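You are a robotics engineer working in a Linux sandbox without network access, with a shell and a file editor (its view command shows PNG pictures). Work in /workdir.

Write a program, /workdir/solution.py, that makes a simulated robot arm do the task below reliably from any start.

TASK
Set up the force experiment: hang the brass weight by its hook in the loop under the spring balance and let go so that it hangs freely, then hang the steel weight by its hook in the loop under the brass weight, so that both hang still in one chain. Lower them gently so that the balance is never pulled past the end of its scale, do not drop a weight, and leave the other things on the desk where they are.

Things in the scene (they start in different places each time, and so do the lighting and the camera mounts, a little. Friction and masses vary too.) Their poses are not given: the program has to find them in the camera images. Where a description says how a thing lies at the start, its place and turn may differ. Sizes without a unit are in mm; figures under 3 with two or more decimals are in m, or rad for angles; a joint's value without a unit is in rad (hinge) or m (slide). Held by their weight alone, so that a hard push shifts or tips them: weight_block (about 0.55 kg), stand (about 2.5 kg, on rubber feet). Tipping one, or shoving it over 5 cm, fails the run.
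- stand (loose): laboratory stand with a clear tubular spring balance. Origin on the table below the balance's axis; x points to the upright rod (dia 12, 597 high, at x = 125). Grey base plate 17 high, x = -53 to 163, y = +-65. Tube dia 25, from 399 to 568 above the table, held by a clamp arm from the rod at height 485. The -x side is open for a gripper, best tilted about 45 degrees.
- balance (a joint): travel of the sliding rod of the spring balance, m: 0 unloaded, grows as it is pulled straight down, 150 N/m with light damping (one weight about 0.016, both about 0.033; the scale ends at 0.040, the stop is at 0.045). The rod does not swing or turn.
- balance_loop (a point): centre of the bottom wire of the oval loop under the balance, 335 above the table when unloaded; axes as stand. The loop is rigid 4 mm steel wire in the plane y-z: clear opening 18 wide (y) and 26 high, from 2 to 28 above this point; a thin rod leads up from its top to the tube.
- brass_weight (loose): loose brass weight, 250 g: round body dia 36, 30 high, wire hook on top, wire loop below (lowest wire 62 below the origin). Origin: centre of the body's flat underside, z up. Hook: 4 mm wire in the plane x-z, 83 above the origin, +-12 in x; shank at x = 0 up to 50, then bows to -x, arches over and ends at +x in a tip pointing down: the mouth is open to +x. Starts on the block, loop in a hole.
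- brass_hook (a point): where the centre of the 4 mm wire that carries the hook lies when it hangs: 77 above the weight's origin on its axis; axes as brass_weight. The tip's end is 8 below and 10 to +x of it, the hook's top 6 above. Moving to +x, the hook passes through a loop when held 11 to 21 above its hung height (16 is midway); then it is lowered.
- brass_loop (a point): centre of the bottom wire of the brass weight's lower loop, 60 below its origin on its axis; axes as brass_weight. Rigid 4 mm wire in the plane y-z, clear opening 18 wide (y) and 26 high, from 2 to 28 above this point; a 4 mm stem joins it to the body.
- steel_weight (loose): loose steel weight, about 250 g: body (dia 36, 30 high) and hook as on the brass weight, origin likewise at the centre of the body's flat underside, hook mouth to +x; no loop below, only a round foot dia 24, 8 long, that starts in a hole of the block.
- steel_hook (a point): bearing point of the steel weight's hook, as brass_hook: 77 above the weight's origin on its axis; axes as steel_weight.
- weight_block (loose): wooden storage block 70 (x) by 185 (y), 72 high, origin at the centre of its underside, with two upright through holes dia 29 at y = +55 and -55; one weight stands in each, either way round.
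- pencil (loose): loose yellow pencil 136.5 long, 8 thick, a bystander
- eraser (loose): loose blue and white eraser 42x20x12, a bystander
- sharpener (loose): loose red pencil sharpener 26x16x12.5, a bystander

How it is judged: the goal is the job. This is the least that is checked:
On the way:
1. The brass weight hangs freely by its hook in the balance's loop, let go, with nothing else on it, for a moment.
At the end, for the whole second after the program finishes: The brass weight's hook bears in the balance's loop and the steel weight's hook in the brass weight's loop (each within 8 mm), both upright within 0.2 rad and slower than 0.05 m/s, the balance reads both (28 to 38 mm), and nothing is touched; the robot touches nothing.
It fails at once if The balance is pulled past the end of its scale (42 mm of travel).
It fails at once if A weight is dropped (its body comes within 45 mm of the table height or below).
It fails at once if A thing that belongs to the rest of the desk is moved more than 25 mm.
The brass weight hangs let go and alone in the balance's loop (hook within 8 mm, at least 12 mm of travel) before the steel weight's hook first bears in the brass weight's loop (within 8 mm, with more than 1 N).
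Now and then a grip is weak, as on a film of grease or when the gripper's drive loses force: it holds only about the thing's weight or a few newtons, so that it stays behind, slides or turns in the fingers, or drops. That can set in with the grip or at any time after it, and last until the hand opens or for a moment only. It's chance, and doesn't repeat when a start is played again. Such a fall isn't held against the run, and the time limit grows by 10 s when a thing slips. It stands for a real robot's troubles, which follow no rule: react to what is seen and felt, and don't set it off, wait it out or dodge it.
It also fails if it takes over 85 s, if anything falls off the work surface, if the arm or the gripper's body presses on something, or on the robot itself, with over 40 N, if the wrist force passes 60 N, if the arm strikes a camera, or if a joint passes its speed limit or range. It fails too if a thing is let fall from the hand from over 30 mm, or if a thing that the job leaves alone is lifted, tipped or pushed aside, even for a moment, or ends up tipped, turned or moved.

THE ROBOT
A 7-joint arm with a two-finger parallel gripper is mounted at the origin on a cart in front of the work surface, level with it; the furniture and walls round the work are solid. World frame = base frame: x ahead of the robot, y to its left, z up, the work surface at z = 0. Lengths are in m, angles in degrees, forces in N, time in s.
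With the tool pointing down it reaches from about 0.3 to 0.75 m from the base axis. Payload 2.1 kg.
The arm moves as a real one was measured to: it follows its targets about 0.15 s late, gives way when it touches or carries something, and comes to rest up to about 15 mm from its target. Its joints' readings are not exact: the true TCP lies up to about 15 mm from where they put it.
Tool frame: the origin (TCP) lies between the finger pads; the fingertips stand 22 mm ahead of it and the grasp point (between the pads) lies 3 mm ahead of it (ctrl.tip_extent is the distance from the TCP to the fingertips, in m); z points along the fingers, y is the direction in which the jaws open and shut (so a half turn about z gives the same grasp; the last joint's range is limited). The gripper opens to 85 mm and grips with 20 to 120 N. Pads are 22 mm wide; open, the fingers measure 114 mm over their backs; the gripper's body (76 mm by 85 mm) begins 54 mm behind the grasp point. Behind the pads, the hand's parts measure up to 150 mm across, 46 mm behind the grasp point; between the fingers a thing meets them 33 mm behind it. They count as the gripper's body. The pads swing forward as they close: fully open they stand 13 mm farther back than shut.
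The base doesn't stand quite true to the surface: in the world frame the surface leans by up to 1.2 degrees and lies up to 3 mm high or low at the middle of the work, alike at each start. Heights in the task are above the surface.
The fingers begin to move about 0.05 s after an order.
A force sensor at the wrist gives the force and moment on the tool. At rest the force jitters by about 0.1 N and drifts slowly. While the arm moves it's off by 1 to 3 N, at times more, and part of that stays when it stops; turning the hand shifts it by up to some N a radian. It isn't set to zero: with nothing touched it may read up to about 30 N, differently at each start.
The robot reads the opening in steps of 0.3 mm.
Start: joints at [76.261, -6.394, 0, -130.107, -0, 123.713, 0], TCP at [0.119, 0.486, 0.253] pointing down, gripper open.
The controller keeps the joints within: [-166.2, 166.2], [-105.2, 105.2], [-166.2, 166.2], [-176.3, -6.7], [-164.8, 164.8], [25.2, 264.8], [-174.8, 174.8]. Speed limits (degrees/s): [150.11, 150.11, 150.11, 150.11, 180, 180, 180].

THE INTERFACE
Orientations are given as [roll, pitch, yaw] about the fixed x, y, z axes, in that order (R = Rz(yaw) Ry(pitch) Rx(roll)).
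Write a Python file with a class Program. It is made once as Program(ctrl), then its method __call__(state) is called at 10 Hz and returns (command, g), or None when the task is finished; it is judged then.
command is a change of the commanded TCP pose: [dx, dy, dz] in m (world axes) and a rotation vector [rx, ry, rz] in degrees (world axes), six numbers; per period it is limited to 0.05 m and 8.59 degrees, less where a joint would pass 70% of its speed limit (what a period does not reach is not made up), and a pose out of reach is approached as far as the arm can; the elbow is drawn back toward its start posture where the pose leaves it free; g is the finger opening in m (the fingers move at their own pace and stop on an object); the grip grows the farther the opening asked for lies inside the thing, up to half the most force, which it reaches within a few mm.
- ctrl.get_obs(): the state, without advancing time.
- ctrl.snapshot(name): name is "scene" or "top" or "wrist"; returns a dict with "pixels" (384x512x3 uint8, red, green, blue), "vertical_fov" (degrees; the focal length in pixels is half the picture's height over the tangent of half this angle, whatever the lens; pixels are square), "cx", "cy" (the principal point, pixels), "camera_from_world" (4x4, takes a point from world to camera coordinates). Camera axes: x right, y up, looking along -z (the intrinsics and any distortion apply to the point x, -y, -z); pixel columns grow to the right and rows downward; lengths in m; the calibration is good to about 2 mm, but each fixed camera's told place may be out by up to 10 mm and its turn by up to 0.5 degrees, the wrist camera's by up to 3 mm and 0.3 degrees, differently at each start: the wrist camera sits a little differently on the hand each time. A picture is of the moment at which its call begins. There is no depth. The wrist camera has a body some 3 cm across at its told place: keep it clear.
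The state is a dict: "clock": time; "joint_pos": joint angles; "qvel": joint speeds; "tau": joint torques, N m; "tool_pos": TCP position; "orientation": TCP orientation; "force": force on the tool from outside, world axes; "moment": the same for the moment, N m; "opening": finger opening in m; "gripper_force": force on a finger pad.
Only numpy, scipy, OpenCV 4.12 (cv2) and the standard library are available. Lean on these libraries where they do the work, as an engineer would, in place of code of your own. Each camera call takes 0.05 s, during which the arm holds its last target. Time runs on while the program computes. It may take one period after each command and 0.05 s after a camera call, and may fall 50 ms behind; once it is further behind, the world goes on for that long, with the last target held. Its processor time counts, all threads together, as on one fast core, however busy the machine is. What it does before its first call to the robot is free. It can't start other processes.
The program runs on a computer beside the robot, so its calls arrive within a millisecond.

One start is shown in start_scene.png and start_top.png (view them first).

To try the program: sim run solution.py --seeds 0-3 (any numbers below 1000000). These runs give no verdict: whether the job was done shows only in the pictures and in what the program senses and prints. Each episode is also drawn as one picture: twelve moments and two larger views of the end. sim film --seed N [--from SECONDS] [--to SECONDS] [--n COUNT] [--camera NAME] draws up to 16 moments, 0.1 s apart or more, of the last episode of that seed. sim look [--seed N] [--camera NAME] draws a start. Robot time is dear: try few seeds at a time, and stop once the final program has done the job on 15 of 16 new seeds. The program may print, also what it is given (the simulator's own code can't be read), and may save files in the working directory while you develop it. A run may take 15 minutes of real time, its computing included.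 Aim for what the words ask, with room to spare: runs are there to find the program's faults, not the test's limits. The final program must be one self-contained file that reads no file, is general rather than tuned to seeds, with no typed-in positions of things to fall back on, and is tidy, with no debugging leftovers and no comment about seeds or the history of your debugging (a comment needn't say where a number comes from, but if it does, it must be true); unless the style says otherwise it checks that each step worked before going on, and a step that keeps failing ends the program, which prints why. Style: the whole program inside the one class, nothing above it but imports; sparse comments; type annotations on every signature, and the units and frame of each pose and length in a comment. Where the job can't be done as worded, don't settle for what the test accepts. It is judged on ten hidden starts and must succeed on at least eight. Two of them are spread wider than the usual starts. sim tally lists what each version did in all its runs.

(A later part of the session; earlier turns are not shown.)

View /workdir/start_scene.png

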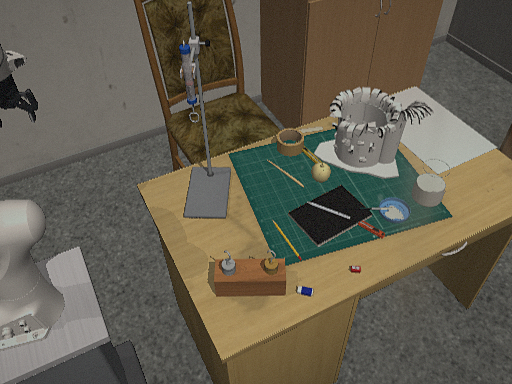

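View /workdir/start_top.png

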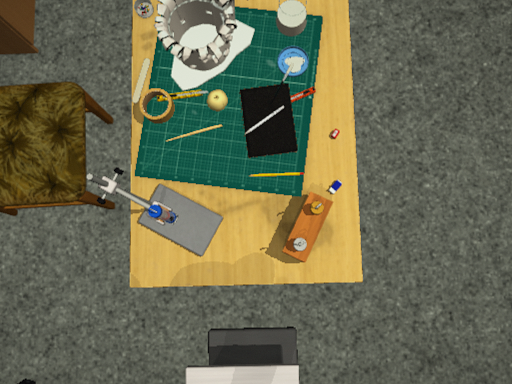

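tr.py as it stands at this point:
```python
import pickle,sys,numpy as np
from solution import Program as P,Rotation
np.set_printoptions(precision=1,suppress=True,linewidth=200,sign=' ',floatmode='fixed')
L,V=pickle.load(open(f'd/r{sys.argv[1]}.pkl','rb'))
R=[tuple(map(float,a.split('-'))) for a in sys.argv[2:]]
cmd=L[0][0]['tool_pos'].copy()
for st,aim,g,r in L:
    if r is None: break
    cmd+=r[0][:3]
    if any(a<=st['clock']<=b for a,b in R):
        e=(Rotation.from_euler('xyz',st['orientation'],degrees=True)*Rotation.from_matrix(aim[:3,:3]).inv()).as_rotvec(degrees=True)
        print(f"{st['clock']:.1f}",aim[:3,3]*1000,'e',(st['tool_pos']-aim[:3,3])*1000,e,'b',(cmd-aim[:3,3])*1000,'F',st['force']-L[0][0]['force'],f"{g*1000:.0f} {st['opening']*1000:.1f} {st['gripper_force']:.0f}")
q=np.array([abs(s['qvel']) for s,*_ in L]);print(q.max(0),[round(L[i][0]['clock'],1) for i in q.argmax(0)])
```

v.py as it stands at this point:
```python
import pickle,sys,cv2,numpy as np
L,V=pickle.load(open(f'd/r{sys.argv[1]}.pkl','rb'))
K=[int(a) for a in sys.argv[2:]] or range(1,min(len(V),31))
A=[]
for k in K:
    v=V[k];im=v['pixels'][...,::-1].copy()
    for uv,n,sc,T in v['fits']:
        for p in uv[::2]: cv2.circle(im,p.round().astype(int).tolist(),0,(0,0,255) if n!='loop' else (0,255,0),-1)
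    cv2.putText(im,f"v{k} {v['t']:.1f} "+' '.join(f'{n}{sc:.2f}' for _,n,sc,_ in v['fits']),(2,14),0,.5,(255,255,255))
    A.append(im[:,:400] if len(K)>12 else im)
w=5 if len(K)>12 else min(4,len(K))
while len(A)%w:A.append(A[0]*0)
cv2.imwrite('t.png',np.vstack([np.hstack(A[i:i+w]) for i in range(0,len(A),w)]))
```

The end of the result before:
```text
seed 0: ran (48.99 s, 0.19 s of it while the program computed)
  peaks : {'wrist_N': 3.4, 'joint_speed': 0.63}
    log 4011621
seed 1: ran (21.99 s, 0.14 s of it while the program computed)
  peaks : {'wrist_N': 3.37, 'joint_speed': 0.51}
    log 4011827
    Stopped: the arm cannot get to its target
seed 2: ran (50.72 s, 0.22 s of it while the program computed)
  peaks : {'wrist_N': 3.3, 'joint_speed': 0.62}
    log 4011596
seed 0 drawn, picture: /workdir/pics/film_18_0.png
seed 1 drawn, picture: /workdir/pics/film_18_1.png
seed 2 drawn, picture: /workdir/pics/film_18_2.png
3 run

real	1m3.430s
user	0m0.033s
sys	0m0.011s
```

```bash
cd /workdir; cat d/r4011827.txt; cat d/r4011621.txt; python3 tr.py 4011827 13-22; python3 v.py 4011827
```

View /workdir/pics/film_18_1.png

```text
  0.0   v0 pads 0.80 [121.7 486.5 250.6] d [ 3.   0.9 -0.3] tilt [-0.1 -0.3] yaw 76.26
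  4.0 > pick brass
  4.0 > find_weight brass
  4.7   reach 0.70 [ 3.7 -0.8  3.6] [ 1.2 -1.3 -0.1] F [-0.9 -3.6 -2.1] q [ -25   16  -24 -128   59  107   35] g 85.10 0.00
  4.7   v1 body 0.73 [ 466.7 -199.6   65.1] d [  1.6 -20.3  -6.9] tilt [-0.2  0. ] yaw 0.00
  4.7   v1 weight 0.77 [ 466.6 -200.4   66.8] d [-0.1 -0.8  1.7] tilt [-0.4  0.6] yaw 112.72
  4.7 < find_weight
  4.7 plan (np.float64(87.76016573426665), 40)
  4.7 > grasp 87.76
  6.3   reach 1.62 [-2.2 -4.   1.3] [ 0.6 -0.3  0.6] F [-1.3 -4.2 -2.1] q [ -40   31   -4 -104   37   94   31] g 85.10 0.00
  6.3   v2 weight 0.78 [ 465.7 -203.5   65.7] d [-0.9 -3.1 -1.1] tilt [-0.1  0.8] yaw 112.76
  8.9   reach 2.65 [-0.7  1.  -1.2] [-0.4  0.2  0.5] F [-1.4 -3.3 -2.4] q [ -48   32    9 -109   33  103   33] g 85.10 0.00
  8.9   v3 weight 0.83 [ 467.1 -203.5   66.9] d [ 1.3 -0.   1.2] tilt [-0.2  0.7] yaw 113.03
 10.8   reach 1.85 [-1.1 -0.5 -1.6] [-0.3 -0.   0. ] F [-1.4 -3.3 -1.8] q [ -51   32   12 -109   32  104   34] g 85.10 0.00
 11.8   v4 weight 0.32 [ 470.2 -198.6   66.7] d [ 0.7  1.3 -1.9] tilt [0.2 0.3] yaw 112.86
 11.8   v4 weight 0.75 [ 468.2 -203.4   66.9] d [-1.3 -3.4 -1.7] tilt [-0.3  1. ] yaw 112.83
 11.8 < grasp True
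 12.6   v5 weight 0.71 [ 472.5 -205.3   76.3] d [ 0.1 -0.3  0.2] tilt [-0.5  1.8] yaw 112.10
 14.0 < pick 0.00
 14.0 > hang brass 0.00
 17.3   reach 0.90 [-0.2  3.2 -0.6] [-0.   0.  -0.1] F [-0.9 -3.  -4.5] q [ -25   -8   13 -130   64  123   72] g 34.20 59.70
 17.3   v6 weight 0.68 [570.9  29.9 307.1] d [ 0.1  0.4 -0.3] tilt [ 0.  -0.5] yaw 81.52
 17.3   v6 loop 0.63 [587.4  79.4 333.4] d [  6.6 -16.2  -1.6] tilt [-1.2  0.3] yaw 81.90
 17.3 > thread brass 0.00
 18.5   reach 1.25 [ 0.2  0.9 -1.4] [-0.1 -0.2 -0.1] F [-1.4 -2.9 -3.9] q [ -17   -3    9 -131   67  130   69] g 34.20 59.80
 18.5   v7 weight 0.72 [584.2  54.7 270.8] d [ 0.1  0.2 -0.2] tilt [-0.5 -0.2] yaw 83.54
 18.5   v7 loop 0.66 [588.1  80.8 334.1] d [0.6 1.4 0.7] tilt [-1.  -0.1] yaw 82.53
 20.7 END
  0.0   v0 pads 0.84 [118.8 487.7 251. ] d [0.1 2.1 0.1] tilt [-0.1 -0.3] yaw 76.26
  4.0 > pick brass
  4.0 > find_weight brass
  4.7   reach 0.70 [ 3.  -0.8  4.2] [ 1.3 -0.4 -0.2] F [  1.8   1.3 -10.2] q [ -26   27  -17 -111   60  105   42] g 85.10 0.00
  4.7   v1 body 0.72 [ 542.9 -191.2   66.4] d [-11.8  -7.4  -5.6] tilt [-0.  0.] yaw 0.00
  4.7   v1 weight 0.78 [ 542.9 -191.9   67.4] d [-0.  -0.7  0.9] tilt [-0.1  0.8] yaw 137.98
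  4.7 < find_weight
  4.7 plan (np.float64(115.53446659023601), 40)
  4.7 > grasp 115.53
  6.7   reach 2.02 [-0.2 -4.5 -0.2] [-0.   0.   0.6] F [ 3.3  1.6 -9.7] q [-36  56   6 -60  21  72  31] g 85.10 0.00
  6.7   v2 weight 0.78 [ 544.1 -196.6   66.9] d [ 1.2 -4.7 -0.5] tilt [0.1 1.5] yaw 136.98
  9.2   reach 2.55 [-0.6  4.5  2.2] [ 0.4 -0.5  0.3] F [ 2.8  2.3 -9.6] q [-39  54  11 -70  18  80  31] g 85.10 0.00
  9.2   v3 weight 0.82 [ 545.  -196.3   67.8] d [0.9 0.3 0.9] tilt [0.1 1.5] yaw 136.92
 10.9   reach 1.65 [ 0.6 -0.6  0.9] [ 0.1 -0.1 -0. ] F [ 2.7  1.9 -9.3] q [-39  55  11 -68  18  80  32] g 85.10 0.00
 11.9   v4 weight 0.82 [ 544.6 -196.    67.9] d [-0.3 -0.4  0.4] tilt [0.2 1.3] yaw 137.81
 11.9 < grasp True
 12.7   v5 weight 0.80 [ 545.6 -195.6   78.5] d [ 0.3 -0.3  0.3] tilt [-0.1  1.5] yaw 137.86
 14.1 < pick 0.00
 14.1 > hang brass 0.00
 17.1   reach 0.20 [-1.2  2.8  2.7] [0.3 0.6 1.2] F [  2.    1.7 -11.3] q [ -27  -14   15 -136   63  114   67] g 34.20 60.30
 17.1   v6 weight 0.74 [510.   74.3 309.8] d [-0.   0.6 -0.9] tilt [ 0.6 -0.9] yaw 91.13
 17.1   v6 loop 0.55 [503.2 136.6 330.6] d [-8.5 -4.  -4.4] tilt [-0.7  0.2] yaw 90.67
 17.1 > thread brass 0.00
 18.4   reach 1.35 [-2.   1.2 -1.1] [-0.1 -0.2 -0.3] F [  1.8   1.9 -12. ] q [ -13  -14    8 -142   67  124   64] g 34.20 60.30
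 18.4   v7 weight 0.71 [501.6 111.5 269.1] d [ 0.  -0.2  0.7] tilt [-0.3 -0.2] yaw 90.24
 18.4   v7 loop 0.48 [504.2 137.8 332.3] d [1.  1.2 1.7] tilt [-0.5  1.2] yaw 90.40
 19.4   reach 0.95 [1.2 1.1 0.9] [ 0.4 -0.4 -0.2] F [  1.6   1.8 -12.4] q [  -7  -14    4 -142   67  126   65] g 34.20 60.30
 20.7   reach 1.30 [1.4 0.5 0.5] [-0.3  0.   0.3] F [  2.2   1.7 -12.3] q [   0  -14    0 -142   66  128   67] g 34.20 60.30
 20.7   v8 weight 0.71 [505.5 137.8 274.2] d [-0.  -0.4  2.5] tilt [-0.  -3.6] yaw 88.59
 20.7   v8 loop 0.58 [505.  137.8 333.2] d [0.8 0.1 0.9] tilt [-0.1  1. ] yaw 90.44
 23.1   reach 2.45 [ 0.6 -1.  -0.2] [-0.  -0.1  0. ] F [ 2.  -1.5 -9.1] q [   6  -10   -4 -142   65  132   64] g 34.20 60.70
 23.1   v9 weight 0.68 [505.7 137.2 239.7] d [ 0.2  0.4 -0. ] tilt [-0.3 -0.7] yaw 93.83
 23.1   v9 loop 0.55 [505.9 138.8 314.5] d [ 0.9  0.9 -2.4] tilt [-1.7  1.3] yaw 91.30
 23.1   hook offset [-2.6  0.5  2.1]
 23.1 < thread True
 23.1 > release brass
 25.6   v10 weight 0.69 [504.7 137.3 237.1] d [-1.1  0.1 -2.5] tilt [-0.   1.4] yaw 97.91
 25.6 < release
 25.6 < hang
 25.6 > pick steel
 25.6 > find_weight steel
 28.2   reach 2.65 [ 3.5 -0.8 -2.4] [-1.2  0.  -1.2] F [  1.3   1.6 -10. ] q [ -28   12  -20 -133   57  112   35] g 85.10 0.00
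 28.2   v11 body 0.80 [ 433.8 -177.3   66. ] d [-11.5  -5.1  -6. ] tilt [-0.  0.] yaw 0.00
 28.2   v11 weight 0.81 [ 433.8 -177.8   66.5] d [ 0.  -0.4  0.5] tilt [-0.3  0.5] yaw 133.10
 28.2 < find_weight
 28.2 plan (np.float64(133.7190030949896), 40)
 28.2 > grasp 133.72
 30.7   reach 2.51 [-1.3 -4.4 -0.1] [-0.1 -0.   0.4] F [ 2.6  2.3 -9.5] q [-34  40   4 -87  10  78  14] g 85.10 0.00
 30.7   v12 weight 0.82 [ 435.4 -185.3   67.4] d [ 1.6 -7.6  0.9] tilt [-0.2  1.5] yaw 132.13
 32.6   reach 1.85 [0.1 0.9 1.1] [-0.  -0.1 -0. ] F [ 3.1  1.8 -9.4] q [-35  40   5 -92  10  84  14] g 85.10 0.00
 32.6   v13 weight 0.81 [ 436.2 -184.6   68.2] d [0.8 0.7 0.8] tilt [-0.3  1.5] yaw 132.57
 33.6   v14 weight 0.76 [ 433.5 -186.8   68.1] d [-0.8 -0.7  1.4] tilt [-0.2  1.5] yaw 133.38
 33.6 < grasp True
 34.4   v15 weight 0.76 [ 437.8 -187.8   78.8] d [-0. -0. -0.] tilt [-1.3  2.1] yaw 133.40
 34.9 < pick 0.00
 34.9 > hang steel 0.00
 37.4   reach 0.30 [-1.1  1.8  1.6] [0.1 0.3 0.7] F [  2.5   1.8 -12.3] q [ -26   17   15 -121   46  108   43] g 34.20 59.80
 37.4   v16 weight 0.66 [513.1  68.2 151.7] d [ 0.  -0.1 -0. ] tilt [ 0.3 -0.2] yaw 98.98
 37.4   v16 loop 0.62 [505.3 132.  176.7] d [ 0.6 -3.8 -0.4] tilt [-0.8  2.4] yaw 99.82
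 37.4 > thread steel 0.00
 38.7   reach 1.25 [-0.3  1.1 -2.2] [-0.2 -0.4 -0.1] F [  2.8   2.  -12.5] q [ -22   19   16 -124   49  115   40] g 34.20 59.80
 38.7   v17 weight 0.67 [509.8 107.4 113.6] d [0.1 0.  0.1] tilt [-0.4  0.1] yaw 99.57
 38.7   v17 loop 0.71 [506.6 133.3 177.8] d [1.2 1.3 1.1] tilt [-1.2  2.4] yaw 99.68
 40.8   reach 2.15 [ 1.6 -2.6 -0.9] [-0.2 -0.1 -0.4] F [  2.2   1.7 -11.9] q [ -21   19   15 -123   50  115   41] g 34.20 59.70
 42.2   reach 1.40 [-0.7  1.2  0.5] [0.2 0.1 0.1] F [  2.9   1.9 -12. ] q [ -19   18   15 -125   51  116   41] g 34.20 59.70
 42.2   v18 weight 0.61 [505.7 134.7 117.2] d [-0.1  0.1 -0.2] tilt [ 0.1 -0.3] yaw 100.39
 42.2   v18 loop 0.76 [507.2 133.9 178.3] d [0.6 0.6 0.5] tilt [-1.1  2.2] yaw 100.07
 44.3   reach 2.05 [ 0.8 -0.1 -0.6] [ 0.1 -0.1 -0.1] F [ 2.4  2.  -9.7] q [ -19   23   15 -124   52  119   39] g 34.20 59.80
 44.3   v19 weight 0.66 [508.1 133.6  84.6] d [ 0.1 -0.2  0.2] tilt [-0.1  0.1] yaw 99.54
 44.3   v19 loop 0.77 [508.2 133.2 162.9] d [ 1.  -0.7  0.9] tilt [-1.2  2.4] yaw 98.77
 44.3   hook offset [ 0.6  0.1 -1.2]
 44.3 < thread True
 44.3 > release steel
 46.7   v20 weight 0.65 [506.2 135.4  82.5] d [-1.9  1.8 -2.1] tilt [-0.8  0.4] yaw 99.00
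 46.7 < release
 46.7 < hang
 46.7 > wait_until_still
 46.9   v21 weight 0.65 [506.4 135.2  82.5] d [ 0.3 -0.3  0. ] tilt [-0.9  0.6] yaw 98.90
 47.0   v22 weight 0.64 [506.8 134.2  82.7] d [ 0.4 -1.   0.2] tilt [-0.9  0.9] yaw 98.34
 47.2   v23 weight 0.65 [506.9 133.7  82.7] d [ 0.1 -0.5  0. ] tilt [-1.   0.9] yaw 99.06
 47.3   v24 weight 0.65 [506.7 134.2  82.6] d [-0.2  0.5 -0.1] tilt [-0.9  0.8] yaw 98.44
 47.5   v25 weight 0.65 [506.4 134.9  82.5] d [-0.3  0.7 -0.1] tilt [-0.8  0.6] yaw 98.66
 47.6   v26 weight 0.65 [506.5 134.9  82.9] d [ 0.1 -0.   0.4] tilt [-0.8  0.6] yaw 98.67
 47.6 < wait_until_still None
 47.6 END
13.1 [ 468.1 -206.7  127.9] e [  1.6  -1.6 -14.5] [-0.2 -0.0  0.1] b [-5.5  5.0 11.6] F [-1.8  1.8 -2.8] 26 34.2 60
13.2 [ 468.1 -206.7  134.7] e [  1.2  -1.2 -16.2] [-0.0  0.0  0.2] b [-5.8  5.3 12.4] F [-2.1  1.3 -2.5] 26 34.2 60
13.3 [ 468.1 -206.7  141.6] e [  0.9  -1.0 -16.3] [ 0.0  0.1  0.2] b [-6.0  5.5 13.0] F [-1.5  1.6 -2.6] 26 34.2 60
13.4 [ 468.1 -206.7  148.3] e [  0.6  -1.0 -15.1] [ 0.0  0.1  0.3] b [-6.2  5.8 13.4] F [-2.1  1.6 -2.9] 26 34.2 60
13.5 [ 468.1 -206.7  154.6] e [  0.3  -1.1 -13.1] [-0.1  0.1  0.3] b [-6.3  6.0 13.4] F [-2.6  0.6 -2.2] 26 34.2 60
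13.6 [ 468.1 -206.7  160.0] e [ -0.2  -1.0 -10.9] [-0.2  0.2  0.3] b [-6.2  6.3 13.2] F [-2.1  0.4 -2.5] 26 34.2 60
13.7 [ 468.1 -206.7  164.3] e [-0.8 -0.9 -8.4] [-0.3  0.2  0.4] b [-6.0  6.5 12.9] F [-1.5  0.7 -2.6] 26 34.2 60
13.8 [ 468.1 -206.7  167.1] e [-1.5 -0.7 -5.6] [-0.4  0.2  0.4] b [-5.3  6.4 12.8] F [-1.5  0.8 -2.2] 26 34.2 60
13.9 [ 468.1 -206.7  168.1] e [-1.9 -0.6 -2.3] [-0.4  0.3  0.4] b [-4.4  6.1 12.8] F [-1.8  0.6 -2.3] 26 34.2 60
14.0 [ 468.0 -206.9  170.0] e [-2.0 -0.4 -1.2] [-0.5  0.3  0.4] b [-3.6  5.4 13.5] F [-1.4  1.0 -2.0] 26 34.2 60
14.1 [ 467.6 -207.5  175.5] e [-1.3  0.0 -5.1] [-0.6  0.2  0.3] b [-3.2  4.9 13.9] F [-1.8  1.1 -2.0] 26 34.2 60
14.2 [ 467.0 -208.4  184.2] e [ -0.4   0.8 -12.9] [-0.6  0.2  0.2] b [-3.5  4.8 13.7] F [-1.3  0.9 -2.1] 26 34.2 60
14.3 [ 466.3 -209.5  195.7] e [  0.2   1.6 -21.9] [-0.5  0.1 -0.0] b [-4.2  4.5 13.3] F [-1.8  1.3 -2.6] 26 34.2 60
14.4 [ 465.7 -210.3  209.5] e [ -0.2   2.1 -29.6] [-0.5  0.1 -0.2] b [-4.7  4.2 13.0] F [-1.9  1.0 -2.7] 26 34.2 60
14.5 [ 465.7 -210.3  224.9] e [ -1.3   1.2 -34.5] [-0.5  0.0 -0.3] b [-3.9  4.6 13.4] F [-2.0  1.9 -3.6] 26 34.2 60
14.6 [ 466.8 -208.7  241.1] e [ -3.0  -1.6 -36.7] [-0.6 -0.0  0.0] b [-3.2  5.0 13.9] F [-2.1  1.3 -3.3] 26 34.2 60
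14.7 [ 469.7 -204.4  257.1] e [ -6.2  -6.8 -36.7] [-0.8 -0.1  1.0] b [-4.9  6.8 12.0] F [-1.8  0.5 -2.6] 26 34.2 60
14.8 [ 474.9 -196.5  272.0] e [-10.2 -13.8 -34.8] [-0.8 -0.1  2.5] b [-3.9  8.5 11.9] F [-0.9  0.0 -2.1] 26 34.2 60
14.9 [ 482.2 -185.2  285.5] e [-15.8 -21.5 -32.1] [-0.7 -0.1  4.5] b [-1.1  5.2 10.5] F [-1.5 -0.3 -1.6] 26 34.2 60
15.0 [ 491.3 -170.6  297.2] e [-20.5 -29.4 -28.5] [-0.5 -0.0  6.7] b [-1.1  5.2 10.5] F [-2.8  0.6 -1.6] 26 34.2 60
15.1 [ 501.6 -153.2  307.1] e [-22.2 -38.1 -22.9] [-0.4 -0.1  8.7] b [-1.1  5.2 10.5] F [-1.7 -0.6 -1.3] 26 34.2 60
15.2 [ 512.7 -133.7  315.1] e [-25.0 -44.1 -15.7] [  0.3   0.0  10.5] b [-1.1  5.2 10.5] F [-2.7 -0.4 -3.0] 26 34.2 60
15.3 [ 523.8 -112.8  321.4] e [-26.1 -47.9  -9.8] [  0.7   0.1  11.6] b [-1.1  5.2 10.5] F [-3.0  0.6 -2.5] 26 34.2 60
15.4 [534.4 -91.4 326.1] e [-24.9 -49.0  -5.6] [  0.8   0.1  11.9] b [-1.1  5.2 10.5] F [-1.2 -0.1 -1.1] 26 34.2 60
15.5 [543.8 -70.4 329.3] e [-22.3 -47.4  -2.2] [  0.8   0.1  11.5] b [-1.1  5.2 10.5] F [-1.9  0.4 -1.8] 26 34.2 60
15.6 [551.8 -50.4 331.5] e [-19.3 -43.9   0.5] [  0.7   0.2  10.4] b [-1.1  5.2 10.5] F [-2.6  1.3 -2.3] 26 34.2 60
15.7 [558.1 -32.1 332.9] e [-16.0 -39.4   2.6] [ 0.6  0.3  8.8] b [-1.1  5.2 10.5] F [-2.1  1.7 -3.2] 26 34.2 60
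15.8 [562.6 -15.9 333.6] e [-12.9 -34.1   3.9] [ 0.4  0.4  7.0] b [-1.1  5.2 10.5] F [-1.7  2.2 -2.7] 26 34.2 60
15.9 [565.6  -2.4 333.9] e [ -9.9 -28.3   4.7] [ 0.3  0.4  5.1] b [-1.1  5.2 10.5] F [-1.7  1.7 -2.7] 26 34.2 60
16.0 [ 567.4    8.4  333.9] e [ -7.3 -22.3   5.0] [ 0.2  0.5  3.4] b [-1.1  5.2 10.5] F [-1.8  1.5 -2.1] 26 34.2 60
16.1 [ 568.4   16.4  333.9] e [ -5.4 -16.2   5.0] [ 0.1  0.6  2.3] b [-1.1  5.2 10.5] F [-2.6  1.2 -2.7] 26 34.2 60
16.2 [ 569.0   21.4  333.9] e [-3.9 -9.9  4.7] [ 0.1  0.6  1.7] b [-1.1  5.2 10.5] F [-2.2  1.8 -2.5] 26 34.2 60
16.3 [ 569.3   23.1  333.9] e [-2.6 -2.9  4.2] [ 0.0  0.6  1.4] b [-1.1  5.2 10.5] F [-1.5  2.2 -1.9] 26 34.2 60
16.4 [ 569.3   23.1  333.9] e [-1.5  3.2  3.7] [-0.0  0.7  1.3] b [-0.7  2.2  9.4] F [-1.4  2.3 -2.2] 26 34.2 60
16.5 [ 569.3   23.1  333.9] e [-1.0  5.9  3.4] [-0.1  0.7  1.2] b [-0.2 -2.2  8.5] F [-1.9  2.2 -2.2] 26 34.2 60
16.6 [ 569.3   23.1  333.9] e [-0.6  4.3  3.0] [-0.1  0.6  0.8] b [-0.0 -4.0  7.7] F [-1.8  2.3 -2.1] 26 34.2 60
16.7 [ 569.3   23.1  333.9] e [-0.4 -0.5  2.2] [-0.1  0.5  0.2] b [ 0.1 -2.7  6.9] F [-1.2  1.3 -1.9] 26 34.2 60
16.8 [ 569.3   23.1  333.9] e [-0.5 -4.7  1.5] [-0.0  0.5 -0.4] b [ 0.1  2.2  5.9] F [-1.9  1.0 -2.2] 26 34.2 60
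16.9 [ 569.3   23.1  333.9] e [-0.6 -5.3  0.8] [ 0.1  0.4 -0.6] b [ 0.3  3.8  5.1] F [-1.6  0.9 -2.1] 26 34.2 60
17.0 [ 569.3   23.1  333.9] e [-0.7 -1.6  0.1] [ 0.2  0.4 -0.4] b [ 0.9  4.2  4.8] F [-2.2  1.2 -1.6] 26 34.2 60
17.1 [ 569.3   23.1  333.9] e [-0.6  3.3 -0.7] [ 0.1  0.3 -0.1] b [ 1.6  0.3  5.6] F [-1.7  2.0 -2.5] 26 34.2 60
17.2 [ 569.3   23.1  333.9] e [-0.5  5.3 -1.0] [ 0.0  0.2  0.0] b [ 1.0 -1.3  5.6] F [-1.7  2.6 -2.6] 26 34.2 60
17.3 [ 569.6   23.9  332.9] e [-0.6  2.5  0.4] [ 0.0  0.0 -0.1] b [ 1.6 -2.1  5.8] F [-1.5  1.7 -2.4] 26 34.2 60
17.4 [ 570.6   26.0  330.2] e [-1.3 -6.0  3.9] [ 0.1 -0.3 -0.6] b [ 2.7  1.4  5.9] F [-1.9  1.0 -2.1] 26 34.2 60
17.5 [ 572.0   29.0  326.3] e [-2.7 -9.6  8.1] [ 0.1 -0.4 -0.6] b [ 1.9  2.7  4.1] F [-1.8  1.1 -2.1] 26 34.2 60
17.6 [ 573.7   32.7  321.5] e [-4.5 -9.5 12.6] [ 0.2 -0.4 -0.3] b [ 1.3  3.5  1.5] F [-2.3  1.0 -1.9] 26 34.2 60
17.7 [ 575.6   36.7  316.3] e [-6.2 -7.2 14.5] [ 0.1 -0.2  0.1] b [ 2.0  3.4  0.4] F [-2.0  2.7 -1.5] 26 34.2 60
17.8 [ 577.4   40.8  311.0] e [-7.7 -5.4 13.0] [ 0.1  0.1  0.2] b [ 3.3  2.7  0.2] F [-1.6  2.1 -1.6] 26 34.2 60
17.9 [ 579.2   44.5  306.2] e [-8.1 -4.7  9.9] [ 0.0  0.3  0.2] b [ 5.9  1.7  2.6] F [-1.2  2.1 -2.4] 26 34.2 60
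18.0 [ 580.6   47.5  302.3] e [-7.0 -4.6  6.8] [ 0.0  0.4  0.2] b [ 7.1  1.1  3.5] F [-1.6  2.1 -2.4] 26 34.2 60
18.1 [ 581.5   49.6  299.6] e [-5.4 -4.1  3.9] [-0.0  0.2  0.1] b [ 7.9  0.9  4.1] F [-1.5  1.5 -2.4] 26 34.2 60
18.2 [ 581.9   50.4  298.6] e [-3.6 -2.3  1.4] [-0.1  0.0 -0.0] b [ 8.5  0.7  4.7] F [-1.4  1.8 -1.8] 26 34.2 60
18.3 [ 581.9   50.4  298.6] e [-1.9 -0.1 -0.7] [-0.1 -0.1 -0.1] b [ 7.8  0.2  4.8] F [-1.5  1.9 -2.1] 26 34.2 60
18.4 [ 581.9   50.4  298.6] e [-0.6  1.2 -1.5] [-0.1 -0.2 -0.1] b [ 6.6 -1.0  4.8] F [-1.8  1.9 -2.0] 26 34.2 60
18.5 [ 582.0   51.0  298.7] e [ 0.1  0.2 -1.5] [-0.1 -0.2 -0.1] b [ 6.6  0.3  6.0] F [-2.1  1.8 -1.9] 26 34.2 60
18.7 [ 582.4   52.8  298.9] e [ 0.4 -4.5 -1.3] [ 0.0 -0.3 -0.1] b [ 7.1 -0.0  7.7] F [-1.5  1.0 -2.0] 26 34.2 60
18.8 [ 582.9   55.0  299.1] e [ 0.2 -6.8 -1.2] [ 0.1 -0.5  0.1] b [ 5.7  0.9  6.4] F [-2.1  1.2 -2.3] 26 34.2 60
18.9 [ 583.3   57.2  299.3] e [ 0.1 -6.3 -0.4] [ 0.2 -0.6  0.7] b [ 5.6  1.5  6.6] F [-2.1  1.1 -1.6] 26 34.2 60
19.0 [ 583.7   58.9  299.5] e [ 0.2 -4.4 -0.2] [ 0.1 -0.8  1.1] b [ 5.5  1.7  6.8] F [-1.9  1.6 -2.6] 26 34.2 60
19.1 [ 583.8   59.6  299.6] e [ 0.6 -1.8 -0.4] [ 0.1 -0.6  1.2] b [ 5.3  1.5  6.9] F [-1.8  1.3 -2.3] 26 34.2 60
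19.2 [ 583.8   59.6  299.6] e [ 1.4  0.8 -0.5] [-0.0 -0.5  0.9] b [ 4.8  0.8  6.9] F [-1.9  1.4 -2.1] 26 34.2 60
19.3 [ 583.8   59.6  299.6] e [ 2.1  2.1 -0.5] [-0.1 -0.3  0.5] b [ 4.3 -1.5  7.0] F [-1.4  1.8 -2.7] 26 34.2 60
19.4 [ 583.8   59.6  299.6] e [ 2.6  1.8 -0.5] [-0.0 -0.1  0.2] b [ 3.4 -3.8  7.1] F [-1.4  1.4 -2.4] 26 34.2 60
19.5 [ 583.8   59.6  299.6] e [ 2.9 -0.1 -0.4] [ 0.0 -0.0 -0.1] b [ 2.2 -3.8  7.1] F [-1.7  1.6 -2.0] 26 34.2 60
19.6 [ 583.8   59.6  299.6] e [ 3.2 -3.1 -0.3] [ 0.1 -0.0 -0.4] b [ 0.6 -0.3  7.1] F [-1.9  1.2 -2.3] 26 34.2 60
19.7 [ 583.8   59.6  299.6] e [ 3.4 -5.2 -0.2] [ 0.1 -0.0 -0.6] b [-1.1  4.2  7.0] F [-2.1  0.8 -1.9] 26 34.2 60
19.8 [ 583.8   59.6  299.6] e [ 3.3 -4.0 -0.2] [ 0.1 -0.0 -0.5] b [-2.3  5.8  7.1] F [-1.3  0.4 -2.1] 26 34.2 60
19.9 [ 583.8   59.6  299.6] e [ 2.8  0.8 -0.2] [ 0.1 -0.0 -0.1] b [-3.2  4.7  7.1] F [-1.7  2.0 -2.0] 26 34.2 60
20.0 [ 583.8   59.6  299.6] e [ 2.0  5.4 -0.4] [ 0.1  0.0  0.4] b [-3.6 -0.4  7.3] F [-1.9  1.9 -2.3] 26 34.2 60
20.1 [ 583.8   59.6  299.6] e [ 1.3  6.2 -0.5] [ 0.1  0.0  0.5] b [-4.1 -2.0  7.4] F [-1.8  2.4 -2.5] 26 34.2 60
20.2 [ 583.8   59.6  299.6] e [ 1.0  2.4 -0.3] [ 0.2  0.0  0.1] b [-4.5 -2.6  7.5] F [-2.0  2.4 -1.7] 26 34.2 60
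20.3 [ 583.8   59.6  299.6] e [ 0.8 -3.0  0.1] [ 0.2  0.0 -0.5] b [-5.1  1.1  7.5] F [-1.7  1.4 -2.4] 26 34.2 60
20.4 [ 583.8   59.6  299.6] e [ 0.5 -5.2  0.4] [ 0.2 -0.0 -0.7] b [-5.1  4.9  7.3] F [-1.6  1.0 -2.1] 26 34.2 60
20.5 [ 583.8   59.6  299.6] e [-0.1 -3.0  0.6] [ 0.2 -0.0 -0.5] b [-4.5  5.7  7.0] F [-1.7  1.0 -2.5] 26 34.2 60
20.6 [ 583.8   59.6  299.6] e [-0.6  2.2  0.7] [ 0.2 -0.0  0.0] b [-3.4  3.3  6.6] F [-1.9  1.0 -2.2] 26 34.2 60
[ 42.4  76.2  39.2  38.0  90.2  41.1  42.4] [1.5, 3.5, 3.2, 5.5, 3.5, 15.6, 3.4]
```

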